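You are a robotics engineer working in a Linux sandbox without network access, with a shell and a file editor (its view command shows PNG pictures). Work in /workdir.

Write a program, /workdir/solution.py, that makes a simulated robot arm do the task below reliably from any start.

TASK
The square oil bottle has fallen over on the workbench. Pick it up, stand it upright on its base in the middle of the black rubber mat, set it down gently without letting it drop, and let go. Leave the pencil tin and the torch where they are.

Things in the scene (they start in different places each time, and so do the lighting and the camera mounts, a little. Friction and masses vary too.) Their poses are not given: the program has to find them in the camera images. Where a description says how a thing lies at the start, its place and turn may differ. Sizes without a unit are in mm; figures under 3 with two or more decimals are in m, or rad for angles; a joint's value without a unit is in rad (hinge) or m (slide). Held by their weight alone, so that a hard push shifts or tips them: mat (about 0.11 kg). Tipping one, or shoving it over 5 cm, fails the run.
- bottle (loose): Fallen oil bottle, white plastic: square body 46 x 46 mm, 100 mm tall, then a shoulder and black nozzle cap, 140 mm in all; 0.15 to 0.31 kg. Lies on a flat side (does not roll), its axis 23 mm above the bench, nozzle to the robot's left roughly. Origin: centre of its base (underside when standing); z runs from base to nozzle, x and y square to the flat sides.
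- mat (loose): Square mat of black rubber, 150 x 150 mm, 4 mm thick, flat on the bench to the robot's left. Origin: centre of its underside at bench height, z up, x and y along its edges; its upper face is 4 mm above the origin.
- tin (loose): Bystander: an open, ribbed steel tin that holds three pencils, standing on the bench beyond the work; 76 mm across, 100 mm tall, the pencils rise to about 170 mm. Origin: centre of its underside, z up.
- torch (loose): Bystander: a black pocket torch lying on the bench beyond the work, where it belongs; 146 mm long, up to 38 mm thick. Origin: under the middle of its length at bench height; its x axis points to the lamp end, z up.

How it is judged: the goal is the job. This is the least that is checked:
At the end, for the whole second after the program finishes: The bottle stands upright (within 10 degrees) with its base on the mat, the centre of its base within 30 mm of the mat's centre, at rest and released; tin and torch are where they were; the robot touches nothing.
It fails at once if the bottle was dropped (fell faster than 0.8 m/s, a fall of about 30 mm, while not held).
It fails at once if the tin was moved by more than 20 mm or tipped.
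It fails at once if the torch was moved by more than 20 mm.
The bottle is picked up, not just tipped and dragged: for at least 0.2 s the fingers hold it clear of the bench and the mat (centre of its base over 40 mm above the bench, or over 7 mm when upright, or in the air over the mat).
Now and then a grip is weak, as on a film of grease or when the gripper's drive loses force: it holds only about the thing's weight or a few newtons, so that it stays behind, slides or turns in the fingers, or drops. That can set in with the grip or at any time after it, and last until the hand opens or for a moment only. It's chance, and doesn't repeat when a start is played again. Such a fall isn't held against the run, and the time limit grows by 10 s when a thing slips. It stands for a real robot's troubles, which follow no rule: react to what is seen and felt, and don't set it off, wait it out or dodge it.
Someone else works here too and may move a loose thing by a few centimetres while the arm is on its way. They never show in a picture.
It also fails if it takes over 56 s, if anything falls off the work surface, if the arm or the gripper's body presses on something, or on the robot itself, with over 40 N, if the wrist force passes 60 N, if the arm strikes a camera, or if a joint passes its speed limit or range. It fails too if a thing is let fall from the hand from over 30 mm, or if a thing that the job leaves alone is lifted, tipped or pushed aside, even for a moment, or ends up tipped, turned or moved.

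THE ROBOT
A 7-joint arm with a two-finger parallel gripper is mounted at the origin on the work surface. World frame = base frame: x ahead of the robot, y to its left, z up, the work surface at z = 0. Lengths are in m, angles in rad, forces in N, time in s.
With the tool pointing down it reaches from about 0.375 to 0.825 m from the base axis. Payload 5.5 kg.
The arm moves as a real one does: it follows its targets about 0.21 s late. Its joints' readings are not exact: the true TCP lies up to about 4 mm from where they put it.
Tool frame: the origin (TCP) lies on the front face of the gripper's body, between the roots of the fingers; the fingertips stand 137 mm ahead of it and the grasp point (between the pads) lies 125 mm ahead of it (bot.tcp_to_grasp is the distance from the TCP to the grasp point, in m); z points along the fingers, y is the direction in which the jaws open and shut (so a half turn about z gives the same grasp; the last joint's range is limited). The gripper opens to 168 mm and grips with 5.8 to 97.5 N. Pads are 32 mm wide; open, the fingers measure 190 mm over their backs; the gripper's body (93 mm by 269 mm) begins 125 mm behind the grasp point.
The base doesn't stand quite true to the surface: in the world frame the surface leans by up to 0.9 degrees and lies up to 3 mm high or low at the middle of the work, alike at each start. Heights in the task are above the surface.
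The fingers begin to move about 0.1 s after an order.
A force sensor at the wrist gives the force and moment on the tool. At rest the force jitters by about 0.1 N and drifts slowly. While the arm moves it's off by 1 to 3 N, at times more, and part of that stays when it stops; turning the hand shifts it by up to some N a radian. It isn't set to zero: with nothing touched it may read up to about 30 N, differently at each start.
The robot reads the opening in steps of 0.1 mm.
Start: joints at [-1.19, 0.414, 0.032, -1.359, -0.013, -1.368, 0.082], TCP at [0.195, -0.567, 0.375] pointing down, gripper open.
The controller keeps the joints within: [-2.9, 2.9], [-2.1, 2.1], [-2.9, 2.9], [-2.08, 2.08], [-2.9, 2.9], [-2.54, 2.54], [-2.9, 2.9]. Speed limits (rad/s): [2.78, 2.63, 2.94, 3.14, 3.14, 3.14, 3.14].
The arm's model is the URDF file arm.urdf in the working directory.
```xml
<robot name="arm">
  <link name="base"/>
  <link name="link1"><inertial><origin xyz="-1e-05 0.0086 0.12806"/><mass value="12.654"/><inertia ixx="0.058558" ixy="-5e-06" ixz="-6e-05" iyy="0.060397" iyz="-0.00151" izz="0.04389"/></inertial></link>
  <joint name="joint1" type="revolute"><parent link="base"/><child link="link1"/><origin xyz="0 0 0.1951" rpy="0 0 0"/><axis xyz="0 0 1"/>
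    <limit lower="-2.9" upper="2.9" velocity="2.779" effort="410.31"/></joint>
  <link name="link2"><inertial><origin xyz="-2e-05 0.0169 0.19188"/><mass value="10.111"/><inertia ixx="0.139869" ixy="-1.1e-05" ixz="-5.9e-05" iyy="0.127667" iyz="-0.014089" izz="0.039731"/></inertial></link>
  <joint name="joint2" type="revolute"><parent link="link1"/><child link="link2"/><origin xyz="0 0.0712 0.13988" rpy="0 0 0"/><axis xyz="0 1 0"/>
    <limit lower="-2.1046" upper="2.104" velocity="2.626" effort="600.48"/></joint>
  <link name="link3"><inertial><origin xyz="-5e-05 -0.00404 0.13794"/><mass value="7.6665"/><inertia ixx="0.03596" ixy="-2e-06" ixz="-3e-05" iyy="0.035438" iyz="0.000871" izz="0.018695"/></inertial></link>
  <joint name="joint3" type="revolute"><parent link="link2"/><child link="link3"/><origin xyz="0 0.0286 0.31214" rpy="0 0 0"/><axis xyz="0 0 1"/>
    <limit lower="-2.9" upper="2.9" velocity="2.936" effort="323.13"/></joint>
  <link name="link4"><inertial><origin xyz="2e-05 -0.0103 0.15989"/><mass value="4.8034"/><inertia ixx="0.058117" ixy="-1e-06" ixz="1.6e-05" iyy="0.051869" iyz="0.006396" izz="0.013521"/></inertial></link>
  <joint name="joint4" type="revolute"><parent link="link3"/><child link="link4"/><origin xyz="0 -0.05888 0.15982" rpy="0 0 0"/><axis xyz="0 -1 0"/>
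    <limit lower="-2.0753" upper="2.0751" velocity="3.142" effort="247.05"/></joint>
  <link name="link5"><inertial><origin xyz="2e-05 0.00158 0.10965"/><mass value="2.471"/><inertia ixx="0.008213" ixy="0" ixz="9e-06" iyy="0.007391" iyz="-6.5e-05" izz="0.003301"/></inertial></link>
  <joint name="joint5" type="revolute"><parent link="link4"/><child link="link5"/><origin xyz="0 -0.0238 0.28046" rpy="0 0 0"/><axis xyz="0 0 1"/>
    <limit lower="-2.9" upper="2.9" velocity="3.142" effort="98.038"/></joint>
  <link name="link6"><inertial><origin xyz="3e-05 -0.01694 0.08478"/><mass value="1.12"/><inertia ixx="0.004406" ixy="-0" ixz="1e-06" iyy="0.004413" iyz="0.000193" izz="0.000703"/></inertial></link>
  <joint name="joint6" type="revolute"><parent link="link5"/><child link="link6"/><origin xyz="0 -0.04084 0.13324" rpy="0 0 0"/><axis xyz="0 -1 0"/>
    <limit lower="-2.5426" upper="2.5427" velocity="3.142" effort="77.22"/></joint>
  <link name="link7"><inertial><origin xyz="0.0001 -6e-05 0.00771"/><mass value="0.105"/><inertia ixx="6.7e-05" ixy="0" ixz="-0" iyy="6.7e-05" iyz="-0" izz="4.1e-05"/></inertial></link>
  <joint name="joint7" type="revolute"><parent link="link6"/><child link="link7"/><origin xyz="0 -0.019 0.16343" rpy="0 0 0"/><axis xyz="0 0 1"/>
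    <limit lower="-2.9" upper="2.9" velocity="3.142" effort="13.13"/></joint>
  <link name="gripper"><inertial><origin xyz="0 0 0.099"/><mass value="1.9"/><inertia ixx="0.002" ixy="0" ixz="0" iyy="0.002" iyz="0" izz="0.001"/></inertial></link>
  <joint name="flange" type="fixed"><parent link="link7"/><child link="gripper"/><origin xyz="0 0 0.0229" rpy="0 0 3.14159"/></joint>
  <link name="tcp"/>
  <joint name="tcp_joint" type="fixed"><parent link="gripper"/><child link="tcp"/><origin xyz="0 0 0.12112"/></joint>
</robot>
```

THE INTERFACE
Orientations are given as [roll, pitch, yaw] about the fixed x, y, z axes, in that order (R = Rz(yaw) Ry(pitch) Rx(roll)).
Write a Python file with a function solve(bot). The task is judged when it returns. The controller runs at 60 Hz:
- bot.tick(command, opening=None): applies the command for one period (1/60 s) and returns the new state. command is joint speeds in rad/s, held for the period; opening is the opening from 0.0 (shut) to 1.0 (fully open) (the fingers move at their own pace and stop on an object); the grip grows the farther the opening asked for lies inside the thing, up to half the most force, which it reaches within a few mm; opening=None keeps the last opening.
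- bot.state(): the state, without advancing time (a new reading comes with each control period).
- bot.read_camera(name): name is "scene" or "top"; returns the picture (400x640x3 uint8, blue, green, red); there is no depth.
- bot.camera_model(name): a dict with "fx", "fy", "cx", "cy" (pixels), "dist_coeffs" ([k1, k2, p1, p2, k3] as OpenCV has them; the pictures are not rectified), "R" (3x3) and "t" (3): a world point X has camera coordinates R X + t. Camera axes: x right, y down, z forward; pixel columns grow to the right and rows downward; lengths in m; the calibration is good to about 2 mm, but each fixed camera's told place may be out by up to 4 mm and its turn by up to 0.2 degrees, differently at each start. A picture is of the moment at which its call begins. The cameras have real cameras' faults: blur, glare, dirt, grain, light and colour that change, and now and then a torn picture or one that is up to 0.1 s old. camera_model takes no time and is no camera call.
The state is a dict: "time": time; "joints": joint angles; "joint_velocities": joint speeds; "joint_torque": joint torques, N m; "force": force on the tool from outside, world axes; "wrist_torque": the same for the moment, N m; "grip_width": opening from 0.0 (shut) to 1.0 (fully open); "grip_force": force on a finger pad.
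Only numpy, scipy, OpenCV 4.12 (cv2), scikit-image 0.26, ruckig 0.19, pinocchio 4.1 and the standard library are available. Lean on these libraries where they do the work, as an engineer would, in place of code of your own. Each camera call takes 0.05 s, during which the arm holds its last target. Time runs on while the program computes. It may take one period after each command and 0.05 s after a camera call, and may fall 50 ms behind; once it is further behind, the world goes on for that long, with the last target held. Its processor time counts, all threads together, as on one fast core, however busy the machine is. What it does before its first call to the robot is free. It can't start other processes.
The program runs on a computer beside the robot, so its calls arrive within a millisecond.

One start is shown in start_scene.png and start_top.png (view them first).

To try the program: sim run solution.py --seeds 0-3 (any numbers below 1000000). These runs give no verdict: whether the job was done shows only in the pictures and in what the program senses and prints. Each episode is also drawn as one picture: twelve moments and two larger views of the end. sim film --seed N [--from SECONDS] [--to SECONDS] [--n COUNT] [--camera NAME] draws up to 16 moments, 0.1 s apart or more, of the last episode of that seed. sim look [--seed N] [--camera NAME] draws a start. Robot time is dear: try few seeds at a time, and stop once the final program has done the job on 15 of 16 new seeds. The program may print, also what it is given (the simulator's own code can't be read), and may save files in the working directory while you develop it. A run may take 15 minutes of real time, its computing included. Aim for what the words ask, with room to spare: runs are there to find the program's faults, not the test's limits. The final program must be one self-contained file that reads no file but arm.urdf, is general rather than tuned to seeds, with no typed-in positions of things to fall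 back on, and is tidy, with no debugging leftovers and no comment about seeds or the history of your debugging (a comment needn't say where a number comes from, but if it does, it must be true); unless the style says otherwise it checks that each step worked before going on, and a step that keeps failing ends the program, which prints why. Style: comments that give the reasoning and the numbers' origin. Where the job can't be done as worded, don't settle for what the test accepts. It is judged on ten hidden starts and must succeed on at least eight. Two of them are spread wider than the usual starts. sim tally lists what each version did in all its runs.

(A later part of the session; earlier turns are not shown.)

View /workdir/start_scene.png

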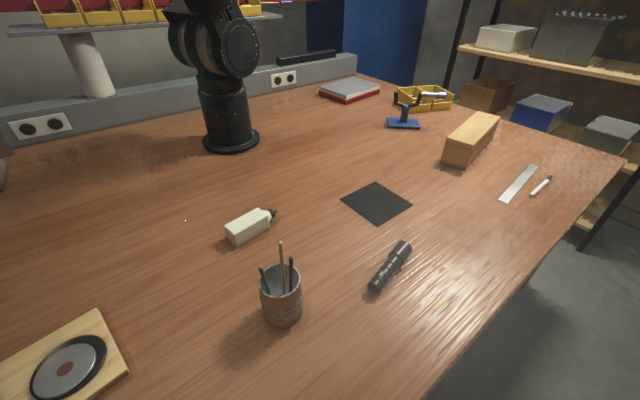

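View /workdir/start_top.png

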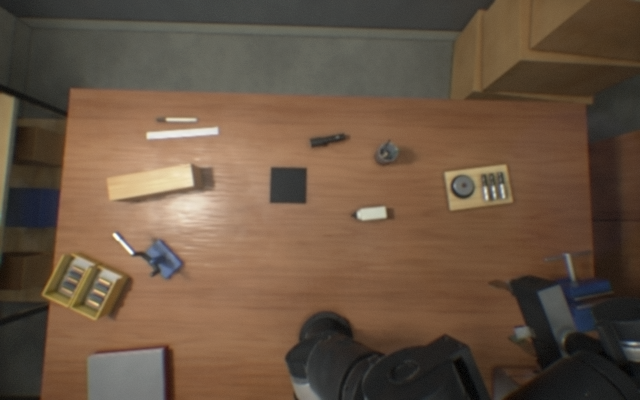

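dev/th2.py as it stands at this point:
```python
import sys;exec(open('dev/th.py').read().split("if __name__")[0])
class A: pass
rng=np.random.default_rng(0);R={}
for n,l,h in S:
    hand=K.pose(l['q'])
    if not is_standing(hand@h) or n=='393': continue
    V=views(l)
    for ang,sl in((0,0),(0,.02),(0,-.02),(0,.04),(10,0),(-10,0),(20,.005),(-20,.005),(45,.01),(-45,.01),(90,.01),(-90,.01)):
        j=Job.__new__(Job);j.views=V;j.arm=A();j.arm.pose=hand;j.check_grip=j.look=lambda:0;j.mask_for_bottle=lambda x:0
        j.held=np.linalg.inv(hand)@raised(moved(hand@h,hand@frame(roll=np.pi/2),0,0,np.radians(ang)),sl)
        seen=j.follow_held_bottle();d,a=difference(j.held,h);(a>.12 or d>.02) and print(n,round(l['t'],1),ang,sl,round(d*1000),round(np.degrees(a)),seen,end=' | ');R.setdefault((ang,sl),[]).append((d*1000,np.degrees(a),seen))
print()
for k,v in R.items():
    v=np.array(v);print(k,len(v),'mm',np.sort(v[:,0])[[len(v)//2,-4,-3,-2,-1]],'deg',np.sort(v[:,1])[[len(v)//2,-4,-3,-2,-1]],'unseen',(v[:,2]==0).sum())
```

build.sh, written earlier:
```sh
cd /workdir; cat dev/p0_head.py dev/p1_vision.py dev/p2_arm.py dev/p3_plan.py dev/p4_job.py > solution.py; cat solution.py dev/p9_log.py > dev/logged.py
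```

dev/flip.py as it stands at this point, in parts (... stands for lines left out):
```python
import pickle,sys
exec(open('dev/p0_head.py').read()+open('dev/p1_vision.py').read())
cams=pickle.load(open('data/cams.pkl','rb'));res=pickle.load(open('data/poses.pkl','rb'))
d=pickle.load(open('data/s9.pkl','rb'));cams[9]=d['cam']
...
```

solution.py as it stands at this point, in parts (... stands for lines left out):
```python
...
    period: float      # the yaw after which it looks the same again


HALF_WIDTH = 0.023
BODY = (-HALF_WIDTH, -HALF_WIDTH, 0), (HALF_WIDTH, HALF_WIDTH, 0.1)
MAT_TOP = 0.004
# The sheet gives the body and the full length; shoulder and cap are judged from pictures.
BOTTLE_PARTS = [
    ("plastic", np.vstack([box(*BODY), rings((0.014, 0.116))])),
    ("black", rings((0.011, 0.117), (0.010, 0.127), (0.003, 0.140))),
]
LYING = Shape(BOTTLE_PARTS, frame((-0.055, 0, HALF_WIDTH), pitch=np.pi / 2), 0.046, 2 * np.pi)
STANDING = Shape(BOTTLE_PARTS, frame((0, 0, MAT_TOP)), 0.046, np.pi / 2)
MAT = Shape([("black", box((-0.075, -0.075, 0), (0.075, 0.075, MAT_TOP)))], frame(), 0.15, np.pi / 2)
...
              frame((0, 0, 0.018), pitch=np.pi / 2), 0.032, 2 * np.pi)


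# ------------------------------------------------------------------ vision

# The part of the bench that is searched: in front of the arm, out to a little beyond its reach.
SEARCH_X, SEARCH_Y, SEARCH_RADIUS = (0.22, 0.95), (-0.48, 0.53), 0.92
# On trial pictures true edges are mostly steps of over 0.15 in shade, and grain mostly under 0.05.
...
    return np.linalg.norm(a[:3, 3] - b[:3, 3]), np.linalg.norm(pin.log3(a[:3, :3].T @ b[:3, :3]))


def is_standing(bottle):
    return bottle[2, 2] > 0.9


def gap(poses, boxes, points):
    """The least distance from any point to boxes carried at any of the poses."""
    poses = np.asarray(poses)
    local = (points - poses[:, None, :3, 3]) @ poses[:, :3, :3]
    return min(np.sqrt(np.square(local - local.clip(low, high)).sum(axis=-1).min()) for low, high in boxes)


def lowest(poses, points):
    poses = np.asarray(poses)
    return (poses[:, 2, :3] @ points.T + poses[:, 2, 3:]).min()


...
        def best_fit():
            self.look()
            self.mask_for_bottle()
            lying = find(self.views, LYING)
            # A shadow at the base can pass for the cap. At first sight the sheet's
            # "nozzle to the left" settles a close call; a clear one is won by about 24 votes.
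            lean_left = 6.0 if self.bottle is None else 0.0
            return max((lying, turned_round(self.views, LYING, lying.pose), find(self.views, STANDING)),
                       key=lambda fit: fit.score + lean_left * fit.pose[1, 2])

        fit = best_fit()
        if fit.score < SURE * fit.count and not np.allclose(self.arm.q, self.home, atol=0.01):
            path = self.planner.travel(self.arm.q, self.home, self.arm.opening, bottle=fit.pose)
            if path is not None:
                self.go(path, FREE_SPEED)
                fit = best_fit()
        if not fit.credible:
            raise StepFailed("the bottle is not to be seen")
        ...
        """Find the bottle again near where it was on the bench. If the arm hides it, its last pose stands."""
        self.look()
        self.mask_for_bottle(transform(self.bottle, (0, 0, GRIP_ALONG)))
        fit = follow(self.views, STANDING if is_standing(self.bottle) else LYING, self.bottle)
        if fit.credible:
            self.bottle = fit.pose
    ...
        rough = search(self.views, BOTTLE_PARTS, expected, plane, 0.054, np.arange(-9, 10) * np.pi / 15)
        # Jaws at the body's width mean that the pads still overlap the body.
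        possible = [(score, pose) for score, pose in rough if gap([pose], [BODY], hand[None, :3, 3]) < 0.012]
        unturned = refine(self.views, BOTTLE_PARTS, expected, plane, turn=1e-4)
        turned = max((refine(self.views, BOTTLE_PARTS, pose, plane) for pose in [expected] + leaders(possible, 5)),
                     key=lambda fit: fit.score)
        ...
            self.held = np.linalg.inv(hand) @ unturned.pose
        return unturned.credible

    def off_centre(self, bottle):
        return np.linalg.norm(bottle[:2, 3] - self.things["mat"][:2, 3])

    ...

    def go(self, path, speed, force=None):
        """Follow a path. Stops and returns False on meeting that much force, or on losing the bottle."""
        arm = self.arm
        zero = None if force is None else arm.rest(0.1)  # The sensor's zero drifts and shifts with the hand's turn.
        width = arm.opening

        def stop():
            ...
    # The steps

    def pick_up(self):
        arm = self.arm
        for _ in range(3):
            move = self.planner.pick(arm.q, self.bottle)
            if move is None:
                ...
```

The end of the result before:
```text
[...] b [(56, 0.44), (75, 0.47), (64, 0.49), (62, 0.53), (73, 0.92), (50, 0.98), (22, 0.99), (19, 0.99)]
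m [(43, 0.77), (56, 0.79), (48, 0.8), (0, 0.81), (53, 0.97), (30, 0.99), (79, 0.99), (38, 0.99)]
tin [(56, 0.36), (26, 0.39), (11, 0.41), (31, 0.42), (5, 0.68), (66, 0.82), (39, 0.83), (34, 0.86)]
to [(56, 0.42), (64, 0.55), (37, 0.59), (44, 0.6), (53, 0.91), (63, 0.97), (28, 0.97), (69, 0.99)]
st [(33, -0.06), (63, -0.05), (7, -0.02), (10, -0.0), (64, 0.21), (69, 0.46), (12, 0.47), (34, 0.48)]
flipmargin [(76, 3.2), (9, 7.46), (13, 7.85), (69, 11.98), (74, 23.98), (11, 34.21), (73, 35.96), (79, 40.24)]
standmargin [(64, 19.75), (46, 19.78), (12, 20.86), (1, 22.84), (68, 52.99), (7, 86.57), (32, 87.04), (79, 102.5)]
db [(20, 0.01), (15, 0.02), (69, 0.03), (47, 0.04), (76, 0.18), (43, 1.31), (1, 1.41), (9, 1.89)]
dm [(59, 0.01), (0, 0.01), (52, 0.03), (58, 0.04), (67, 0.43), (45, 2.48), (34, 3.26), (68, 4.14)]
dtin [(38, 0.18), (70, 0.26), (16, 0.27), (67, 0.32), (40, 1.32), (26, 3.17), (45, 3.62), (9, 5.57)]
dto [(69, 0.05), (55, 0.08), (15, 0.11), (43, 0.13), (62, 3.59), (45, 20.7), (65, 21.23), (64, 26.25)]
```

```bash
cd /workdir; python - <<'E'
s=open('dev/p4_job.py').read()
a=s.index("        unturned = refine(");b=s.index("    def off_centre")
s=s[:a]+'''        fit = unturned = refine(self.views, BOTTLE_PARTS, expected, plane, turn=1e-4)
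        near = refine(self.views, BOTTLE_PARTS, expected, plane)
        far = max((refine(self.views, BOTTLE_PARTS, pose, plane) for pose in leaders(possible, 5)),
                  key=lambda fit: fit.score, default=near)
        # On trial pictures false turns were up to 12 votes ahead, mostly with a lying bottle seen end on.
        for rival, margin in ((near, 7 if is_standing(expected) else 15), (far, 13)):
            if rival.beats(fit, margin):
                fit = rival
        # Without any slip, the fit was up to 10 mm off the gripped pose.
        if fit.credible and (fit is not unturned or difference(fit.pose, expected)[0] > 0.011):
            self.held = np.linalg.inv(hand) @ fit.pose
        return fit.credible

'''+s[b:]
a=s.index("            lying = find(");b=s.index("        fit = best_fit()\n        if fit.score")
s=s[:a]+'''            lying = find(self.views, LYING)
            fits = [lying, turned_round(self.views, LYING, lying.pose), find(self.views, STANDING)]
            # Prior knowledge settles close calls; a clear one is won by 20 votes or more.
            if self.bottle is None:
                # A shadow at the base can pass for the cap, but the sheet has the nozzle to the left.
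                return max(fits, key=lambda fit: fit.score + 6 * fit.pose[1, 2])
            shape, pose = settled(self.bottle)
            expected = refine(self.views, shape.parts, pose, middle(shape, pose))
            best = max(fits, key=lambda fit: fit.score)
            return expected if expected.credible and not best.beats(expected, 10) else best

'''+s[b:]
s=s.replace('''        arm = self.arm
        self.held = None
        arm.grip(RELEASE''','''        arm = self.arm
        self.bottle, self.held = arm.pose @ self.held, None
        arm.grip(RELEASE''')
s=s.replace("fit = follow(self.views, STANDING if is_standing(self.bottle) else LYING, self.bottle)","fit = follow(self.views, *settled(self.bottle))")
open('dev/p4_job.py','w').write(s)
s=open('dev/p3_plan.py').read()
s=s.replace('''def is_standing(bottle):
    return bottle[2, 2] > 0.9


''','')
open('dev/p3_plan.py','w').write(s)
s=open('dev/p1_vision.py').read()
s=s.replace('''

# ------------------------------------------------------------------ vision''','''

def is_standing(bottle):
    return bottle[2, 2] > 0.9


def settled(bottle):
    """The shape and pose of the bottle at rest nearest to a given pose."""
    shape, axis = (STANDING, bottle[:, 0]) if is_standing(bottle) else (LYING, bottle[:, 2])
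    x, y, _ = transform(bottle, (0, 0, HALF_LENGTH))
    return shape, frame((x, y, 0), yaw=np.arctan2(axis[1], axis[0])) @ shape.rest


# ------------------------------------------------------------------ vision''',1).replace("frame((-0.055, 0, HALF_WIDTH)","frame((-HALF_LENGTH, 0, HALF_WIDTH)").replace("HALF_WIDTH = 0.023\n","HALF_WIDTH = 0.023\nHALF_LENGTH = 0.055  # of the bottle's white part, roughly\n")
open('dev/p1_vision.py','w').write(s)
E
sh dev/build.sh; export OMP_NUM_THREADS=1; python dev/th2.py | tail -12; cat solution.py | head -330
```

```bash
cd /workdir; tail -n +331 solution.py | head -330
```

```bash
cd /workdir; tail -n +661 solution.py; awk 'length>120{print FILENAME": "FNR": "length}' solution.py
```

```text
(0, 0) 41 mm [0. 0. 0. 0. 0.] deg [0. 0. 0. 0. 0.] unseen 0
(0, 0.02) 41 mm [ 5.8  9.5 20.  32.3 33.3] deg [0.  0.4 0.4 1.6 1.6] unseen 0
(0, -0.02) 41 mm [ 4.6 10.4 10.7 20.  20. ] deg [0.  1.9 2.  2.3 8. ] unseen 0
(0, 0.04) 41 mm [ 4.9  9.6  9.6 43.2 79.7] deg [1.3 3.2 3.5 5.7 7.9] unseen 0
(10, 0) 41 mm [ 4.6 10.6 10.6 10.6 10.6] deg [ 1.2 10.  10.  10.  10. ] unseen 0
(-10, 0) 41 mm [ 7.1 10.6 10.6 15.3 80.6] deg [ 2.8 10.  10.  10.  10. ] unseen 0
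(20, 0.005) 41 mm [ 5.8 10.8 11.1 20.9 80.7] deg [ 2.1 11.9 20.  20.  20. ] unseen 0
(-20, 0.005) 41 mm [ 6.1 14.6 15.5 18.2 81.7] deg [ 1.6 10.3 10.6 13.9 20. ] unseen 0
(45, 0.01) 41 mm [ 5.   9.5 35.2 59.5 78.9] deg [ 1.2  5.6  6.4  7.6 45. ] unseen 0
(-45, 0.01) 41 mm [ 5.   9.5  9.6 29.9 81.4] deg [1.4 3.5 6.1 7.3 8.4] unseen 0
(90, 0.01) 41 mm [  5.3   9.5   9.5  72.1 110.4] deg [ 1.5  3.3  3.5  7.3 90. ] unseen 0
(-90, 0.01) 41 mm [  5.2   9.5  73.6  92.1 110.1] deg [ 1.5  6.2  7.4 90.  90. ] unseen 1
"""Stand the fallen oil bottle upright in the middle of the mat.

The jaws take the bottle by two flat sides, with the hand leaning towards the
nozzle. A quarter turn about the jaw axis then stands the bottle up and leaves
the hand leaning the other way, still well clear of the bench. The bottle is
lowered until the wrist feels the mat, and only then let go.

All poses come from fitting the things' outlines to both cameras. The fit is
repeated before the grasp (things may get moved), over the mat and on the mat
(the bottle may have slipped in the fingers), and after the release. When a
check fails, the job starts again from wherever the bottle then is.

Units are m, rad, N and s. Sizes are from the task sheet unless said otherwise.
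"""
from dataclasses import dataclass
from itertools import product

import cv2
import numpy as np
import pinocchio as pin
import ruckig
from scipy.interpolate import BPoly, CubicSpline
from scipy.ndimage import maximum_filter

cv2.setNumThreads(1)  # All threads' time is charged, so more of them gain nothing.


class StepFailed(Exception):
    """A step did not have the effect it should have had."""


# ---------------------------------------------------------------- geometry

def frame(position=(0, 0, 0), roll=0.0, pitch=0.0, yaw=0.0):
    pose = np.eye(4)
    pose[:3, :3] = pin.rpy.rpyToMatrix(float(roll), float(pitch), float(yaw))
    pose[:3, 3] = position
    return pose


def transform(pose, points):
    return np.asarray(points) @ pose[:3, :3].T + pose[:3, 3]


def wrap(angle):
    return (angle + np.pi) % (2 * np.pi) - np.pi


def box(low, high):
    return np.array(list(product(*zip(low, high))))


def rings(*levels):
    """Points of a body of revolution about z, given as (radius, z) pairs."""
    turn = np.linspace(0, 2 * np.pi, 16, endpoint=False)
    return np.array([(r * np.cos(a), r * np.sin(a), z) for r, z in levels for a in turn])


# ------------------------------------------------------------------ things

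# Weights on log(blue, green, red). The bench is orange, so each of these sets
# one kind of surface off from it, while a shadow, which dims all channels
# alike, counts only half or less.
WHITE, BLACK, GREY = (1.0, 0.0, -0.5), (0.5, 0.0, -1.0), (0.85, 0.0, -1.0)
# The plastic is whiter than the bench where it is lit, but only greyer where it is not.
SHADES = {"plastic": (WHITE, GREY), "black": (BLACK,), "metal": (GREY, BLACK)}


@dataclass
class Shape:
    """A thing in one resting attitude, as the cameras see it."""
    parts: list        # (shade, vertices) of convex parts, the main one first
    rest: np.ndarray   # its pose when its middle stands over the world's origin
    width: float       # its narrower extent on the bench
    period: float      # the yaw after which it looks the same again


HALF_WIDTH = 0.023
HALF_LENGTH = 0.055  # of the bottle's white part, roughly
BODY = (-HALF_WIDTH, -HALF_WIDTH, 0), (HALF_WIDTH, HALF_WIDTH, 0.1)
MAT_TOP = 0.004
# The sheet gives the body and the full length; shoulder and cap are judged from pictures.
BOTTLE_PARTS = [
    ("plastic", np.vstack([box(*BODY), rings((0.014, 0.116))])),
    ("black", rings((0.011, 0.117), (0.010, 0.127), (0.003, 0.140))),
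]
LYING = Shape(BOTTLE_PARTS, frame((-HALF_LENGTH, 0, HALF_WIDTH), pitch=np.pi / 2), 0.046, 2 * np.pi)
STANDING = Shape(BOTTLE_PARTS, frame((0, 0, MAT_TOP)), 0.046, np.pi / 2)
MAT = Shape([("black", box((-0.075, -0.075, 0), (0.075, 0.075, MAT_TOP)))], frame(), 0.15, np.pi / 2)
TIN_WALL = rings((0.038, 0), (0.038, 0.1))
# The tin's wall mirrors the bench, so its grey mouth is a part of its own.
TIN = Shape([("metal", rings((0.038, 0.1))), ("metal", TIN_WALL)], frame(), 0.076, 0.1)
# A thin barrel and a thick lamp end, their proportions judged from pictures.
TORCH = Shape([("metal", rings((0.014, -0.073), (0.019, 0.040), (0.019, 0.073)))],
              frame((0, 0, 0.018), pitch=np.pi / 2), 0.032, 2 * np.pi)


def is_standing(bottle):
    return bottle[2, 2] > 0.9


def settled(bottle):
    """The shape and pose of the bottle at rest nearest to a given pose."""
    shape, axis = (STANDING, bottle[:, 0]) if is_standing(bottle) else (LYING, bottle[:, 2])
    x, y, _ = transform(bottle, (0, 0, HALF_LENGTH))
    return shape, frame((x, y, 0), yaw=np.arctan2(axis[1], axis[0])) @ shape.rest


# ------------------------------------------------------------------ vision

# The part of the bench that is searched: in front of the arm, out to a little beyond its reach.
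SEARCH_X, SEARCH_Y, SEARCH_RADIUS = (0.22, 0.95), (-0.48, 0.53), 0.92
# On trial pictures true edges are mostly steps of over 0.15 in shade, and grain mostly under 0.05.
EDGE_STEP, EDGE_SPREAD = 0.07, 0.1
CAMERA_SLOP = 1.5   # px; 4 mm and 0.2 degrees of mounting error seen from about 1 m


class View:
    """One camera's present picture, and which of it is hidden."""

    def __init__(self, model, pictures):
        self.matrix = np.array([[model["fx"], 0, model["cx"]], [0, model["fy"], model["cy"]], [0, 0, 1]])
        self.projection = self.matrix @ np.column_stack([model["R"], model["t"]])
        self.position = -np.transpose(model["R"]) @ model["t"]
        # The median of three drops a torn or stale picture and some of the grain.
        a, b, c = pictures
        picture = np.maximum(np.minimum(a, b), np.minimum(np.maximum(a, b), c))
        picture = cv2.undistort(picture, self.matrix, np.asarray(model["dist_coeffs"], float))
        # The offset keeps the grain of near-black pixels from blowing up in the logarithm.
        logs = cv2.log(cv2.GaussianBlur(picture.astype(np.float32), (0, 0), 0.7) + 10)
        self.shades = {name: [logs @ np.float32(row) for row in rows] for name, rows in SHADES.items()}
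        self.clear = np.ones(picture.shape[:2], np.float32)

    def project(self, points):
        rays = points @ self.projection[:, :3].T + self.projection[:, 3]
        return rays[..., :2] / np.maximum(rays[..., 2:], 0.05)

    def hide(self, solids):
        """Mark what the convex solids cover as unknown, and the rest as clear."""
        self.clear[:] = 1
        for vertices in solids:
            cv2.fillConvexPoly(self.clear, cv2.convexHull(np.int32(self.project(vertices))), 0.0)

    @staticmethod
    def sample(image, pixels):
        return cv2.remap(image, np.float32(pixels), None, cv2.INTER_LINEAR)

    def outline(self, vertices):
        """World points 3 px apart along a convex part's outline, and their outward image normals."""
        pixels = self.project(vertices)
        order = cv2.convexHull(np.float32(pixels), returnPoints=False)[:, 0]
        order = np.append(order, order[0])
        sides = np.diff(pixels[order], axis=0)
        lengths = np.linalg.norm(sides, axis=1) + 1e-9
        run = np.append(0, np.cumsum(lengths))
        marks = np.arange(1.0, run[-1], 3.0)
        side = np.searchsorted(run, marks) - 1
        share = ((marks - run[side]) / lengths[side])[:, None]
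        points = (1 - share) * vertices[order[side]] + share * vertices[order[side + 1]]
        return points, sides[side, ::-1] * (1, -1) / lengths[side, None]

    def step(self, shade, pixels, normals, reach):
        """How much more of the shade lies inside an edge than outside."""
        inside, outside = pixels - reach * normals, pixels + reach * normals
        return np.max([self.sample(image, inside) - self.sample(image, outside) for image in self.shades[shade]], axis=0)

    def votes(self, shade, pixels, normals, reach):
        """Up to +1 where there is an edge, down to -1 where there is none, 0 where the view is hidden.

        Missing edges must count against a pose, or one brightly lit face would outvote the whole bottle.
        """
        step = self.step(shade, pixels, normals, reach)
        return np.tanh((step - EDGE_STEP) / EDGE_SPREAD) * self.sample(self.clear, pixels)


@dataclass
class Fit:
    pose: np.ndarray
    score: float   # the sum of the votes along the outline
    seen: float    # how many of its points were in view
    count: int     # how many there are

    @property
    def hidden(self):
        return self.seen < 0.3 * self.count

    @property
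    def credible(self):
        """True fits averaged over 0.25 a point on trial pictures, even in glare or gloom."""
        return not self.hidden and self.score > 0.15 * self.seen

    def beats(self, other, votes):
        """A change of pose is believed only on plain evidence, not on a scrap of outline."""
        return self.credible and self.score > other.score + votes


def outlines(views, parts, pose):
    """(camera number, view, shade, points, normals) for each part, less what the main part covers."""
    for index, view in enumerate(views):
        main = None
        for shade, vertices in parts:
            points, normals = view.outline(transform(pose, vertices))
            depth = np.linalg.norm(points.mean(axis=0) - view.position)
            if main is None:
                main = (depth, view.project(points), normals)
            elif depth > main[0]:
                seen = np.sum((view.project(points)[:, None] - main[1]) * main[2], axis=2).max(axis=1) > 0.5
                points, normals = points[seen], normals[seen]
            if len(points):
                yield index, view, shade, points, normals


def moved(pose, plane, u, v, angle):
    """The pose shifted in the x-y plane of the frame `plane` and turned about its z axis."""
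    return plane @ frame((u, v, 0), yaw=angle) @ np.linalg.inv(plane) @ pose


def search(views, parts, pose, plane, radius, angles):
    """For each turn in a plane, the best (score, pose) on a grid of shifts in it."""
    steps = np.arange(-radius, radius + 1e-6, 0.006)
    grid = np.array(list(product(steps, steps)))
    shifts = (grid @ plane[:3, :2].T)[:, None]
    for angle in angles:
        votes = [view.votes(shade, view.project(points + shifts), normals, 2.2)
                 for _, view, shade, points, normals in outlines(views, parts, moved(pose, plane, 0, 0, angle))]
        scores = np.hstack(votes).sum(axis=1)
        yield scores.max(), moved(pose, plane, *grid[scores.argmax()], angle)


def leaders(scored, count):
    return [pose for _, pose in sorted(scored, key=lambda entry: -entry[0])[:count]]


def refine(views, parts, pose, plane, turn=0.3):
    """Pull the outline on to the nearest edges by robust least squares.

    Each camera also gets a small image shift of its own. Otherwise the two
    cameras' mounting errors would be paid for with a false turn.
    """
    offsets = np.linspace(-3, 3, 13)
    slop = np.zeros((len(views), 2))
    # The weak prior (20 mm and `turn` a step) only holds what the outline leaves open.
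    prior = np.diag(1 / np.r_[0.02, 0.02, turn, np.full(slop.size, CAMERA_SLOP)] ** 2)
    for _ in range(5):
        normal, right = prior.copy(), -prior @ np.r_[0, 0, 0, slop.ravel()]
        score = seen = count = 0
        for index, view, shade, points, normals in outlines(views, parts, pose):
            pixels = view.project(points)
            across = pixels + slop[index] + offsets[:, None, None] * normals
            clear = view.sample(view.clear, pixels[None])
            score += view.votes(shade, pixels[None] + slop[index], normals, 1.3).sum()
            seen += clear.sum()
            count += len(points)
            profile = view.step(shade, across, normals, 1.0)
            profile = clear * profile / (np.abs(profile) + 2 * EDGE_SPREAD)  # so that no one bright edge rules
            strength = profile.max(axis=0).clip(1e-6)
            peak = (profile / strength - 0.7).clip(1e-6)
            miss = offsets @ peak / peak.sum(axis=0)
            motions = plane[:3, 0], plane[:3, 1], np.cross(plane[:3, 2], points - plane[:3, 3])
            rows = np.zeros((len(points), len(right)))
            for column, motion in enumerate(motions):
                rows[:, column] = np.sum((view.project(points + 1e-4 * motion) - pixels) * normals, axis=1) / 1e-4
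            rows[:, 3 + 2 * index:5 + 2 * index] = normals
            weighted = rows.T * strength ** 2 / (1 + miss ** 2)
            normal += weighted @ rows
            right += weighted @ miss
        step = np.linalg.solve(normal, right)
        pose = moved(pose, plane, *step[:3])
        slop += step[3:].reshape(slop.shape)
    return Fit(pose, score, seen, count)


def blobs(views, shape):
    """Places on the bench where either camera sees a patch of the shape's shade and size."""
    cell = 0.005
    shade, vertices = shape.parts[0]
    height = transform(shape.rest, vertices)[:, 2].mean()
    grid = np.stack(np.meshgrid(np.arange(*SEARCH_X, cell), np.arange(*SEARCH_Y, cell), [height]), -1)[:, :, 0]
    sigma = 0.35 * shape.width / cell
    for view in views:
        pixels = view.project(grid)
        image, clear = view.sample(view.shades[shade][0], pixels), view.sample(view.clear, pixels)
        inner, outer = (cv2.GaussianBlur(image * clear, (0, 0), s) / (cv2.GaussianBlur(clear, (0, 0), s) + 1e-3)
                        for s in (sigma, 2 * sigma))
        response = (inner - outer) * clear
        peaks = (response == maximum_filter(response, 13)) & (np.linalg.norm(grid, axis=2) < SEARCH_RADIUS)
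        yield from grid[peaks][np.argsort(-response[peaks])[:4], :2]


def middle(shape, pose):
    """A level frame on the bench under the shape's middle."""
    return frame((pose @ np.linalg.inv(shape.rest))[:3, 3])


def fit_on_bench(views, shape, starts, radius, angles):
    """The best fit of a shape within a radius and some turns of any of the start poses."""
    rough = [entry for pose in starts for entry in search(views, shape.parts, pose, middle(shape, pose), radius, angles)]
    fits = (refine(views, shape.parts, pose, middle(shape, pose)) for pose in leaders(rough, 3))
    return max(fits, key=lambda fit: fit.score)


def turned_round(views, shape, pose):
    """The fit of the same outline with its ends swapped."""
    return fit_on_bench(views, shape, [moved(pose, middle(shape, pose), 0, 0, np.pi)], 0.018, [0.0])


def find(views, shape):
    """Look for a shape all over the bench."""
    places = []
    for place in blobs(views, shape):
        if all(np.linalg.norm(place - other) > 0.02 for other in places):
            places.append(place)
    starts = [frame((*place, 0)) @ shape.rest for place in places]
    pose = fit_on_bench(views, shape, starts, 0.024, np.arange(0, shape.period, np.pi / 12)).pose
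    # A long thing's patch may peak at one end, so search once more around its middle, both ways round.
    starts = [pose, moved(pose, middle(shape, pose), 0, 0, np.pi)]
    return fit_on_bench(views, shape, starts, 0.036, [-0.07, 0.0, 0.07])


def follow(views, shape, pose):
    """Look for a shape within a few centimetres of where it was."""
    angles = [a for a in np.arange(-3, 4) * np.pi / 15 if abs(a) < shape.period / 2]
    kept = refine(views, shape.parts, pose, middle(shape, pose))
    found = fit_on_bench(views, shape, [pose], 0.066, angles)
    return found if found.beats(kept, 8) else kept


# --------------------------------------------------------------------- arm

PERIOD = 1 / 60
```

```text
LAG = 0.21
FULL_OPENING = 0.168
BALL = rings((0, -1), (0.75, -0.7), (1.05, 0), (0.75, 0.7), (0, 1))[::2]
# Joint ranges with a margin. Joint 6 stays bent enough to keep off the wrist's
# singularity, and not so far that the wide hand could fold on to the forearm.
# Joint 2 keeps the elbow at least as high as the shoulder.
Q_LOW = np.array([-2.8, -2.0, -2.8, -2.05, -2.8, -2.15, -2.8])
Q_HIGH = np.array([2.8, 1.45, 2.8, -0.25, 2.8, -0.25, 2.8])
JOINT_SPEEDS = np.array([1.3, 1.3, 1.3, 1.3, 1.6, 1.6, 1.7])  # about half their limits


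def hand_boxes(opening):
    """(low, high) corners of two fingers, body and wrist, about the grasp point.

    The body's length and the wrist's girth are judged from pictures.
    """
    inner, outer = opening / 2, opening / 2 + 0.013
    return [((-0.016, inner, -0.125), (0.016, outer, 0.012)),
            ((-0.016, -outer, -0.125), (0.016, -inner, 0.012)),
            ((-0.047, -0.135, -0.24), (0.047, 0.135, -0.125)),
            ((-0.06, -0.06, -0.5), (0.06, 0.06, -0.24))]


class Kinematics:
    """Poses here are those of the grasp point, with the tool's axes."""

    def __init__(self, tcp_to_grasp):
        self.model = pin.buildModelFromUrdf("arm.urdf")
        tcp = self.model.frames[self.model.getFrameId("tcp")]
        placement = tcp.placement * pin.SE3(np.eye(3), np.array([0, 0, tcp_to_grasp]))
        self.grasp = self.model.addFrame(pin.Frame("grasp", tcp.parentJoint, placement, pin.OP_FRAME))
        self.data = self.model.createData()

    def pose(self, q):
        pin.forwardKinematics(self.model, self.data, q)
        return pin.updateFramePlacement(self.model, self.data, self.grasp).homogeneous

    def solve(self, pose, q):
        """Joints for a pose, by damped least squares from q with joint 3 kept; None if out of reach."""
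        for _ in range(12):
            now = self.pose(q)
            error = np.append(pose[:3, 3] - now[:3, 3], pin.log3(pose[:3, :3] @ now[:3, :3].T))
            if np.abs(error).max() < 1e-4:
                return q if abs(q[6]) <= Q_HIGH[6] else None
            jacobian = pin.computeFrameJacobian(self.model, self.data, q, self.grasp, pin.LOCAL_WORLD_ALIGNED)
            jacobian[:, 2] = 0
            step = jacobian.T @ np.linalg.solve(jacobian @ jacobian.T + 1e-4 * np.eye(6), error)
            q = q + step * min(1, 0.6 / np.abs(step).max())
            q[:6] = q[:6].clip(Q_LOW[:6], Q_HIGH[:6])
            q[6] = wrap(q[6])
        return None

    def reach(self, poses):
        """Joints at the first and last of the poses, which are passed in straight lines; None if they can't be.

        The elbow folds only so far, and a leaning hand often wants the wrist nearer
        than that. Joint 3 then swings the elbow out, taking the offset shoulder away.
        """
        wrist = transform(poses[0], (0, 0, -0.43))
        for swing in (0.0, -0.5, -1.0):
            guess = np.array([np.arctan2(wrist[1], wrist[0]) - 0.7 * swing, 0.7, swing, -1.6, 0, -1.1, 0])
            turn = self.pose(guess)[:3, :3].T @ poses[0][:3, :3]
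            guess[6] = np.arctan2(turn[1, 0] - turn[0, 1], turn[0, 0] + turn[1, 1])
            first = last = self.solve(poses[0], guess)
            for pose in poses[1:]:
                path = None if last is None else self.line(last, pose)
                last = None if path is None else path[-1]
            # The elbow keeps some travel in hand for the corrections made on the spot.
            if last is not None and min(first[3], last[3]) > Q_LOW[3] + 0.06:
                return first, last
        return None

    def line(self, q, pose):
        """Joints along a straight move from q to a pose; None if it cannot be made."""
        start = self.pose(q)
        shift, turn = pose[:3, 3] - start[:3, 3], pin.log3(start[:3, :3].T @ pose[:3, :3])
        path = [q]
        for share in np.linspace(0, 1, 7)[1:]:
            between = frame(start[:3, 3] + share * shift)
            between[:3, :3] = start[:3, :3] @ pin.exp3(share * turn)
            q = self.solve(between, q)
            if q is None or np.abs(q - path[-1]).max() > 0.4:
                return None
            path.append(q)
        return np.array(path)

    def solids(self, q, opening):
        """Convex solids that cover the robot, for masking it in pictures."""
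        hand = self.pose(q)
        joints = [np.zeros(3)] + [self.data.oMi[i].translation for i in (1, 2, 4, 6)]
        links = [np.vstack([a + radius * BALL, b + radius * BALL])
                 for a, b, radius in zip(joints, joints[1:], (0.11, 0.14, 0.12, 0.10))]
        return links + [transform(hand, box(np.subtract(low, 0.004), np.add(high, 0.004)))
                        for low, high in hand_boxes(opening)]


class Arm:
    """Runs joint paths and the gripper."""

    def __init__(self, bot):
        self.bot = bot
        self.kinematics = Kinematics(bot.tcp_to_grasp)
        self.state = bot.state()
        self.q = np.array(self.state["joints"])  # the target, which the joints follow LAG late

    @property
    def pose(self):
        return self.kinematics.pose(self.q)

    @property
    def opening(self):
        return self.state["grip_width"] * FULL_OPENING

    def tick(self, target, opening=None):
        speeds = (target - self.q) / PERIOD
        speeds /= max(1, np.abs(speeds).max() / 2.0)  # The lowest joint limit is 2.63 rad/s.
        self.state = self.bot.tick(speeds, None if opening is None else opening / FULL_OPENING)
        self.q = self.q + speeds * PERIOD

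    def rest(self, seconds):
        """Stand still and return the mean wrist force."""
        forces = []
        for _ in range(round(seconds / PERIOD)):
            self.tick(self.q)
            forces.append(self.state["force"])
        return np.mean(forces, axis=0)

    def run(self, path, speed, stop):
        """Follow a path to its end. Returns False if stop() cut it short."""
        places = np.array([self.kinematics.pose(q)[:3, 3] for q in path])
        # The path is parametrised by the time it would take at full speed throughout.
        times = np.maximum(np.linalg.norm(np.diff(places, axis=0), axis=1) / speed,
                           np.abs(np.diff(path, axis=0) / JOINT_SPEEDS).max(axis=1))
        times = np.append(0, np.cumsum(times + 1e-4))
        curve = CubicSpline(times, path)
        ramp = 0.1 + speed  # s to full speed; keeps the acceleration below 1 m/s^2
        limits = ruckig.InputParameter(1)
        limits.target_position = [times[-1]]
        limits.max_velocity, limits.max_acceleration, limits.max_jerk = [1], [1 / ramp], [3 / ramp ** 2]
        profile = ruckig.Trajectory(1)
        ruckig.Ruckig(1).calculate(limits, profile)
        for t in np.arange(PERIOD, profile.duration + LAG + 0.15, PERIOD):
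            self.tick(curve(profile.at_time(min(t, profile.duration))[0][0]))
            if stop():
                return False
        return True

    def halt(self):
        """Take back the target's lead, so that the arm stays where it was stopped."""
        here = np.array(self.state["joints"])
        for _ in range(6):
            self.tick(here)
        self.rest(LAG + 0.1)

    def grip(self, opening):
        """Order an opening and wait for the fingers to come to rest."""
        widths = []
        while len(widths) < 18 or (abs(widths[-1] - widths[-7]) > 0.0003 and len(widths) < 180):
            self.tick(self.q, opening)
            widths.append(self.opening)


# ---------------------------------------------------------------- planning

# About 6 mm of camera error and 4 mm of arm error, and as much again to spare.
CLEARANCE = 0.02
TIGHT_CLEARANCE = 0.005  # only when nothing else is left
# Beside the searched part of the bench stands clutter, about this tall in the pictures.
CLUTTER_Y, CLUTTER_TOP = 0.53, 0.11
GRIP_ALONG = 0.06   # from the base: just above the body's middle, so a loose bottle hangs base down
# Leaning 45 degrees, a fingertip's corner is 20 mm below the grasp point. This
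# height leaves it 12 mm over the bench, whose lean and the arm's error take up to 10.
GRIP_HEIGHT = 0.032
BACK_OFF = 0.11     # along the fingers, to where they are clear of the bottle
LIFT = 0.08         # enough for the bottle, 70 mm from grasp to corner, to turn freely
HOVER = 0.055       # of the bottle over the mat: as far as it can slide down and still be gripped
MAX_LEAN = np.radians(70)  # beyond this the wrist comes down among the things on the bench
RELEASE_OPENING = 0.09
MID_REACH = 0.56    # halfway to the arm's limits, drawn in a little from the bystanders

# The pencils lean out over the rim, which way is not known.
TIN_SPACE = rings((0.038, 0.01), (0.038, 0.04), (0.038, 0.07), (0.04, 0.1), (0.05, 0.135),
                  (0.058, 0.17), (0.03, 0.172))
TORCH_SPACE = rings(*((0.02, z) for z in np.linspace(-0.08, 0.08, 7)))[::2]
BOTTLE_SPACE = rings(*((0.028, z) for z in (0, 0.033, 0.066, 0.1)), (0.01, 0.14))[::2]
COLUMN_SPACE = rings(*((0.14, z) for z in np.arange(0, 0.45, 0.08)))
BOTTLE_HULL = np.vstack([vertices for _, vertices in BOTTLE_PARTS])
FINGER = box(*hand_boxes(0)[0])
HAND_EDGES = np.vstack([box((*low[:2], z), (*high[:2], z))[::2]
                        for low, high in hand_boxes(0)[2:] for z in np.linspace(low[2], high[2], 6)])


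def raised(pose, height):
    return frame((0, 0, height)) @ pose


def backed_off(pose):
    return pose @ frame((0, 0, -BACK_OFF))


def hand_pose(position, heading, lean):
    """The hand with level jaws, leaning from the vertical towards a heading."""
    return frame(position, np.pi, lean, heading)


def difference(a, b):
    """Distance and angle between two poses."""
    return np.linalg.norm(a[:3, 3] - b[:3, 3]), np.linalg.norm(pin.log3(a[:3, :3].T @ b[:3, :3]))


def gap(poses, boxes, points):
    """The least distance from any point to boxes carried at any of the poses."""
    poses = np.asarray(poses)
    local = (points - poses[:, None, :3, 3]) @ poses[:, :3, :3]
    return min(np.sqrt(np.square(local - local.clip(low, high)).sum(axis=-1).min()) for low, high in boxes)


def lowest(poses, points):
    poses = np.asarray(poses)
    return (poses[:, 2, :3] @ points.T + poses[:, 2, 3:]).min()


@dataclass
class Move:
    goal: np.ndarray    # the hand's pose at the grasp or the set-down
    path: np.ndarray    # joints from where the arm is to where the straight last stretch begins
    opening: float
    cost: float = 0.0


class Planner:
    """Chooses grasps, set-downs and paths that the arm reaches and that keep off the bystanders."""

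    def __init__(self, kinematics, mat, tin, torch, cameras):
        self.kinematics, self.mat, self.cameras = kinematics, mat, cameras
        self.obstacles = np.vstack([transform(tin, TIN_SPACE), transform(torch, TORCH_SPACE), COLUMN_SPACE])

    def room(self, poses, opening, held=None):
        """The least distance of hand and bottle from the obstacles, and of the hand's body from the bench."""
        poses = np.asarray(poses)
        y, z = (poses[:, axis, :3] @ HAND_EDGES.T + poses[:, axis, 3:] for axis in (1, 2))
        room = min(gap(poses, hand_boxes(opening), self.obstacles), z.min() - 0.01,
                   np.maximum(CLUTTER_Y - np.abs(y), z - CLUTTER_TOP).min())
        if held is not None:
            bounds = BOTTLE_HULL.min(axis=0), BOTTLE_HULL.max(axis=0)
            room = min(room, gap(poses @ held, [bounds], self.obstacles))
        return room

    def grasp_room(self, pose, opening):
        return self.room([pose, backed_off(pose), raised(pose, LIFT)], opening)

    def blindness(self, pose):
        """How many cameras the hand's body keeps from seeing the grasp point."""
        rays = [np.linspace(pose[:3, 3], camera, 40)[:25] for camera in self.cameras]
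        return sum(1 - min(1, gap([pose], hand_boxes(0)[2:], ray) / 0.05) for ray in rays)

    def above(self, q, height):
        """Joints with the hand higher, and drawn in or out if the reach asks for it."""
        pose = self.kinematics.pose(q)
        outward = pose[:2, 3] / np.linalg.norm(pose[:2, 3])
        tries = (self.kinematics.solve(frame((*(shift * outward), height)) @ pose, q)
                 for shift in (0, -0.06, 0.06, -0.12))
        return next((joints for joints in tries if joints is not None), q)

    def travel(self, q, end, opening, held=None, bottle=None):
        """A free path between postures: straight in the joints, or else arched upwards. None if there is none."""
        boxes = hand_boxes(opening)
        hanging = np.vstack([box(*b) for b in boxes] + ([] if held is None else [transform(held, BOTTLE_HULL)]))

        def margins(path):
            poses = [self.kinematics.pose(joints) for joints in path]
            return np.array([self.room(poses, opening, held), lowest(poses, hanging),
                             1 if bottle is None else gap(poses, boxes, transform(bottle, BOTTLE_SPACE))])

        # On the way the arm keeps a double clearance, unless an end of the path has less.
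        ends = margins([q, end])
        wanted = np.minimum(2 * CLEARANCE, ends - 0.25 * np.abs(ends) - 0.001)
        for arch in (0, 0.06, 0.12, 0.2, 0.28):
            a, b = self.above(q, arch), self.above(end, arch)
            # Doubled control points make the curve rise steeply before it goes across.
            path = BPoly(np.array([q, a, a, b, b, end])[:, None], [0, 1])(np.linspace(0, 1, 40))
            if np.all(margins(path) >= wanted):
                return path
        return None

    def grasps(self, bottle):
        """(cost, room, pose, opening) of the ways to take the bottle by two flat sides, the best first."""
        if is_standing(bottle):
            headings, leans = np.arctan2(bottle[1, 0], bottle[0, 0]) + np.arange(4) * np.pi / 2, (45, 30, 15)
        else:
            headings, leans = [np.arctan2(bottle[1, 2], bottle[0, 2])], (62, 55, 45, 35, 25, 10, -10, -25, -40)
        options = []
        for along, heading, lean in product((GRIP_ALONG, 0.078, 0.035), headings, np.radians(leans)):
            point = transform(bottle, (0, 0, along))
            if not is_standing(bottle):
                point[2] = GRIP_HEIGHT + MAT_TOP * (np.linalg.norm(point[:2] - self.mat[:2, 3]) < 0.12)
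            pose = hand_pose(point, heading, lean)
            cost = abs(lean - np.pi / 4) + 20 * abs(along - GRIP_ALONG) + 0.2 * self.blindness(pose)
            # Wide jaws forgive more error; narrow ones fit between the bottle and a bystander.
            widths = [(opening, self.grasp_room(pose, opening)) for opening in (0.12, 0.085, 0.068)]
            opening, room = max(widths, key=lambda width: (min(width[1], 1.25 * CLEARANCE), width[0]))
            options.append((cost - 5 * opening - 20 * min(room, 0.045), room, pose, opening))
        return sorted(options, key=lambda option: option[0])

    def resting_places(self):
        """Places at mid-reach, off the mat, where a bottle can be laid down for a better grasp."""
        places = (MID_REACH * np.array([np.cos(a), np.sin(a)]) for a in np.arange(-0.5, 0.6, 0.25))
        return [place for place in places if np.linalg.norm(place - self.mat[:2, 3]) > 0.2]

    def handy(self, bottle):
        """Whether a bottle lying so could be taken with ease, the hand leaning 45 degrees."""
        point = (*transform(bottle, (0, 0, GRIP_ALONG))[:2], GRIP_HEIGHT)
        pose = hand_pose(point, np.arctan2(bottle[1, 2], bottle[0, 2]), np.pi / 4)
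        return self.grasp_room(pose, 0.12) > 2 * CLEARANCE and self.kinematics.reach([backed_off(pose), pose])

    def set_downs(self, now, held, upright):
        """(cost, pose) of the ways to stand the held bottle on the mat, or lay it on the bench; the best first."""
        lean = np.arctan2(-held[0, 2], -held[2, 2])  # at which the bottle's axis points up
        if upright:
            leans, places, centre, floor = [lean], [self.mat[:2, 3]], (0, 0, 0), MAT_TOP
        else:
            leans = wrap(lean + np.array([0.5, -0.5]) * np.pi)
            places, centre, floor = self.resting_places(), (0, 0, GRIP_ALONG), 0.0
        options = []
        for lean, place, heading in product(leans, places, np.radians(np.arange(0, 360, 15))):
            pose = hand_pose((0, 0, 0), heading, lean)
            pose[:3, 3] = (*(place - transform(pose @ held, centre)[:2]), floor - lowest([pose @ held], BOTTLE_HULL))
            if abs(lean) > MAX_LEAN or lowest([pose], FINGER) < floor:
                continue
            room = min(self.room([pose, backed_off(pose)], RELEASE_OPENING),
```

```text
                       self.room([pose, raised(pose, HOVER)], 2 * HALF_WIDTH, held))
            if room >= CLEARANCE:
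                # A hand that leans across the arm's reach keeps elbow and wrist in mid-range.
                lengthwise = abs(pose[:2, 2] @ place) / np.linalg.norm(place)
                distance, angle = difference(pose, now)
                arrived = distance < 0.1 and angle < 0.13  # Having got there, it does not change its mind.
                options.append((self.blindness(pose) + lengthwise + distance - 20 * min(room, 0.06) - arrived, pose))
        return sorted(options, key=lambda option: option[0])

    def place(self, q, held, upright):
        """The move that stands the held bottle on the mat, or lays it down so that it can be stood up next."""
        blocked = 0
        for cost, pose in self.set_downs(self.kinematics.pose(q), held, upright):
            joints = self.kinematics.reach([raised(pose, HOVER), pose, backed_off(pose)])
            if joints and (upright or self.handy(pose @ held)):
                path = self.travel(q, joints[0], 2 * HALF_WIDTH, held=held)
                if path is not None:
                    return Move(pose, path, RELEASE_OPENING, cost)
                blocked += 1
                if blocked == 5:  # The clock runs while planning, and the rest will be no better.
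                    break
        return None

    def pick(self, q, bottle):
        """The move to a grasp that lets the bottle be stood up, or failing that, be laid down more handily."""
        now = self.kinematics.pose(q)
        grasps = self.grasps(bottle)
        for clearance, upright in product((CLEARANCE, TIGHT_CLEARANCE), (True, False)):
            for _, room, grasp, opening in grasps:
                moves = []
                # A half turn about the fingers gives the same grasp, but not the same travel left to joint 7.
                for pose in (grasp, grasp @ frame(yaw=np.pi)) if room >= clearance else ():
                    joints = self.kinematics.reach([backed_off(pose), pose, raised(pose, LIFT)])
                    sequel = joints and self.place(joints[1], np.linalg.inv(pose) @ bottle, upright)
                    path = self.travel(q, joints[0], opening, bottle=bottle) if sequel else None
                    if path is not None:
                        moves.append(Move(pose, path, opening, sequel.cost + 0.1 * difference(pose, now)[1]))
                if moves:
                    return min(moves, key=lambda move: move.cost)
        return None


# --------------------------------------------------------------------- job

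SURE = 0.5                # votes a point; a bottle fitted in the wrong attitude reached 0.47 on trial pictures
CENTRED = 0.018           # of the 30 mm allowed; the rest is for the cameras' error
SQUARE = np.radians(6)    # From this tilt the bottle settles on its base; it topples from about 22 degrees.
TOUCH_FORCE = 5.0         # above the wrist sensor's 1 to 3 N of error in motion
BUMP_FORCE = 12.0
FREE_SPEED = 0.5
CARRY_SPEED = 0.3
NEAR_SPEED = 0.12         # leaving the bench or the bottle
APPROACH_SPEED = 0.075    # going towards them
# Contact is stiff: meeting the mat at 15 mm/s gave 31 N before the arm stood.
PROBE_SPEED = 0.015       # where a touch is possible
TOUCH_SPEED = 0.006       # where it is expected
WIDTH_SLACK = 0.005       # Across the flats the jaws read within 0.3 mm; the cap is some 20 mm narrower.
EMPTY = 0.004             # Jaws closer than this hold nothing, not even the nozzle.
ATTEMPTS = 6


class Job:
    def __init__(self, bot):
        self.bot = bot
        self.arm = Arm(bot)
        self.kinematics = self.arm.kinematics
        self.home = self.arm.q.copy()
        self.views = []
        self.things = {}     # poses of mat, tin and torch
        self.planner = None
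        self.bottle = None   # its pose in the world, when last seen
        self.held = None     # its pose in the hand, while it is gripped

    # Seeing

    def look(self):
        """Take fresh pictures and bring the poses of mat, tin and torch up to date."""
        names = ("scene", "top")
        pictures = [[self.bot.read_camera(name) for name in names] for _ in range(3)]
        self.views = [View(self.bot.camera_model(name), series) for name, series in zip(names, zip(*pictures))]
        solids = self.kinematics.solids(self.arm.q, self.arm.opening)
        if self.held is not None:
            solids.append(transform(self.arm.pose @ self.held, BOTTLE_HULL))
        for view in self.views:
            view.hide(solids)
        for name, shape in (("mat", MAT), ("tin", TIN), ("torch", TORCH)):
            known = name in self.things
            fit = follow(self.views, shape, self.things[name]) if known else find(self.views, shape)
            if fit.credible:  # One that the arm hides for now keeps its last pose.
                self.things[name] = fit.pose
            elif not known:
                raise StepFailed(f"the {name} is not to be seen")
        self.planner = Planner(self.kinematics, cameras=[view.position for view in self.views], **self.things)

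    def mask_for_bottle(self, near=None):
        """Mask robot and tin. If the bottle is near a known point, not what is behind it: white shows well on that."""
        solids = self.kinematics.solids(self.arm.q, self.arm.opening) + [transform(self.things["tin"], TIN_WALL)]
        for view in self.views:
            depth = np.inf if near is None else np.linalg.norm(near - view.position) + 0.01
            view.hide([solid for solid in solids if np.linalg.norm(solid.mean(axis=0) - view.position) < depth])

    def find_bottle(self):
        """Search the whole bench for the bottle, lying or standing; from the start pose if the arm is in the way."""
        def best_fit():
            self.look()
            self.mask_for_bottle()
            lying = find(self.views, LYING)
            fits = [lying, turned_round(self.views, LYING, lying.pose), find(self.views, STANDING)]
            # Prior knowledge settles close calls; a clear one is won by 20 votes or more.
            if self.bottle is None:
                # A shadow at the base can pass for the cap, but the sheet has the nozzle to the left.
                return max(fits, key=lambda fit: fit.score + 6 * fit.pose[1, 2])
            shape, pose = settled(self.bottle)
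            expected = refine(self.views, shape.parts, pose, middle(shape, pose))
            best = max(fits, key=lambda fit: fit.score)
            return expected if expected.credible and not best.beats(expected, 10) else best

        fit = best_fit()
        if fit.score < SURE * fit.count and not np.allclose(self.arm.q, self.home, atol=0.01):
            path = self.planner.travel(self.arm.q, self.home, self.arm.opening, bottle=fit.pose)
            if path is not None:
                self.go(path, FREE_SPEED)
                fit = best_fit()
        if not fit.credible:
            raise StepFailed("the bottle is not to be seen")
        self.bottle = fit.pose

    def follow_bottle(self):
        """Find the bottle again near where it was on the bench. If the arm hides it, its last pose stands."""
        self.look()
        self.mask_for_bottle(transform(self.bottle, (0, 0, GRIP_ALONG)))
        fit = follow(self.views, *settled(self.bottle))
        if fit.credible:
            self.bottle = fit.pose

    def follow_held_bottle(self):
        """Find the bottle between the pads, where it can have slid, and turned about the jaw axis.

        The pose in which it was gripped is more exact than a fit between the fingers, and
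        stands unless the pictures plainly contradict it. Returns whether they showed it at all.
        """
        self.check_grip()
        self.look()
        hand = self.arm.pose
        self.mask_for_bottle(hand[:3, 3])
        plane = hand @ frame(roll=np.pi / 2)
        expected = hand @ self.held
        rough = search(self.views, BOTTLE_PARTS, expected, plane, 0.054, np.arange(-9, 10) * np.pi / 15)
        # Jaws at the body's width mean that the pads still overlap the body.
        possible = [(score, pose) for score, pose in rough if gap([pose], [BODY], hand[None, :3, 3]) < 0.012]
        fit = unturned = refine(self.views, BOTTLE_PARTS, expected, plane, turn=1e-4)
        near = refine(self.views, BOTTLE_PARTS, expected, plane)
        far = max((refine(self.views, BOTTLE_PARTS, pose, plane) for pose in leaders(possible, 5)),
                  key=lambda fit: fit.score, default=near)
        # On trial pictures false turns were up to 12 votes ahead, mostly with a lying bottle seen end on.
        for rival, margin in ((near, 7 if is_standing(expected) else 15), (far, 13)):
            if rival.beats(fit, margin):
                fit = rival
        # Without any slip, the fit was up to 10 mm off the gripped pose.
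        if fit.credible and (fit is not unturned or difference(fit.pose, expected)[0] > 0.011):
            self.held = np.linalg.inv(hand) @ fit.pose
        return fit.credible

    def off_centre(self, bottle):
        return np.linalg.norm(bottle[:2, 3] - self.things["mat"][:2, 3])

    def done(self):
        return is_standing(self.bottle) and self.off_centre(self.bottle) < CENTRED

    def check_grip(self):
        if abs(self.arm.opening - 2 * HALF_WIDTH) > WIDTH_SLACK:
            raise StepFailed(f"the jaws are {1000 * self.arm.opening:.0f} mm apart, not on the bottle's flat sides")

    # Moving

    def go(self, path, speed, force=None):
        """Follow a path. Stops and returns False on meeting that much force, or on losing the bottle."""
        arm = self.arm
        zero = None if force is None else arm.rest(0.1)  # The sensor's zero drifts and shifts with the hand's turn.
        width = arm.opening

        def stop():
            return ((self.held is not None and abs(arm.opening - width) > WIDTH_SLACK)
                    or (force is not None and np.linalg.norm(arm.state["force"] - zero) > force))

        if arm.run(path, speed, stop):
            return True
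        arm.halt()
        return False

    def go_straight(self, pose, speed, force=None):
        path = self.kinematics.line(self.arm.q, pose)
        if path is None:
            raise StepFailed("a straight move is out of reach")
        return self.go(path, speed, force)

    def withdraw(self):
        """Take the fingers away from the bottle: backwards, or upwards if that is out of reach."""
        pose = self.arm.pose
        reachable = self.kinematics.line(self.arm.q, backed_off(pose)) is not None
        self.go_straight(backed_off(pose) if reachable else raised(pose, LIFT), NEAR_SPEED)

    # The steps

    def pick_up(self):
        arm = self.arm
        for _ in range(3):
            move = self.planner.pick(arm.q, self.bottle)
            if move is None:
                raise StepFailed("there is no safe way to take the bottle")
            planned = self.bottle
            arm.tick(arm.q, move.opening)
            self.go(move.path, FREE_SPEED)
            self.follow_bottle()
            # The grasp goes along with a small change in the bottle's pose; a large one needs a new plan.
            grasp = self.bottle @ np.linalg.inv(planned) @ move.goal
            distance, angle = difference(grasp, move.goal)
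            if distance < 0.01 and angle < 0.1 and self.planner.grasp_room(grasp, move.opening) > TIGHT_CLEARANCE:
                break
        else:
            raise StepFailed("the bottle keeps moving")

        planned = self.bottle
        if not self.go_straight(grasp, APPROACH_SPEED, BUMP_FORCE):
            raise StepFailed("the fingers bumped into something")
        self.follow_bottle()
        distance, angle = difference(self.bottle, planned)
        if distance > 0.015 or angle > 0.2:
            raise StepFailed("the bottle was moved as the fingers came down")

        arm.grip(0.0)
        self.held = np.linalg.inv(grasp) @ planned
        self.check_grip()
        self.go_straight(raised(arm.pose, LIFT), NEAR_SPEED)
        self.check_grip()

    def set_down(self):
        """Bring the bottle to rest: upright on the mat if this grip allows it, else lying."""
        arm = self.arm
        seen = False
        for _ in range(6):
            move = self.planner.place(arm.q, self.held, True) or self.planner.place(arm.q, self.held, False)
            if move is None:
                raise StepFailed("there is no safe way to set the bottle down")
            distance, angle = difference(arm.pose, raised(move.goal, HOVER))
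            if distance > 0.02 or angle > 0.05:
                self.go(move.path, CARRY_SPEED)
                seen = self.follow_held_bottle()
                continue

            # Ever slower as a touch gets likelier: the heights are uncertain by up to 10 mm, and a slide by 11.
            stages = ((0.024, APPROACH_SPEED if seen else PROBE_SPEED), (0.008, PROBE_SPEED), (-0.014, TOUCH_SPEED))
            touched = not all(self.go_straight(raised(move.goal, height), speed, TOUCH_FORCE) for height, speed in stages)
            before = self.held
            seen = self.follow_held_bottle()
            bottle = arm.pose @ self.held
            # In a weak grip the bottle slides up the pads rather than pushing back.
            resting = lowest([bottle], BOTTLE_HULL) < (0.022 if touched else MAT_TOP + 0.004)
            square = difference(self.held, before)[1] < SQUARE
            if resting and square and (not is_standing(bottle) or self.off_centre(bottle) < CENTRED):
                return
            self.go_straight(raised(arm.pose, HOVER), NEAR_SPEED)
            seen = self.follow_held_bottle()
        raise StepFailed("the bottle does not stay put in the fingers")

    def let_go(self):
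        arm = self.arm
        self.bottle, self.held = arm.pose @ self.held, None
        arm.grip(RELEASE_OPENING)
        if arm.opening < RELEASE_OPENING - 0.01:
            raise StepFailed("the jaws did not open")
        self.withdraw()

    def get_clear(self):
        """After a failed step: put down whatever is in the hand, and rise above a standing bottle."""
        arm = self.arm
        if self.held is not None and arm.opening > EMPTY:
            self.go_straight(raised(arm.pose, min(0.0, 0.008 - lowest([arm.pose], FINGER))), PROBE_SPEED, TOUCH_FORCE)
            self.let_go()
        self.held = None
        if arm.pose[2, 3] < 0.08:
            self.withdraw()
        if arm.pose[2, 3] < 0.18:
            self.go(np.linspace(arm.q, self.planner.above(arm.q, 0.18 - arm.pose[2, 3]), 5), CARRY_SPEED)

    def run(self):
        """Work until the bottle is seen standing on the mat's middle, or the attempts are used up."""
        lost_track = True
        for _ in range(ATTEMPTS):
            try:
                if lost_track:
                    self.get_clear()
                    self.find_bottle()
                    lost_track = False
                if not self.done():
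                    self.pick_up()
                    self.set_down()
                    self.let_go()
                    self.find_bottle()
                if self.done():
                    print(f"Done: the bottle stands {1000 * self.off_centre(self.bottle):.0f} mm from the mat's centre.")
                    return
            except StepFailed as failure:
                print(f"At {self.arm.state['time']:.1f} s: {failure}.")
                lost_track = True
        print(f"Giving up: after {ATTEMPTS} attempts the bottle does not stand on the mat's middle.")


def solve(bot):
    Job(bot).run()
solution.py: 165: 121
solution.py: 297: 121
solution.py: 913: 122
solution.py: 961: 121
```

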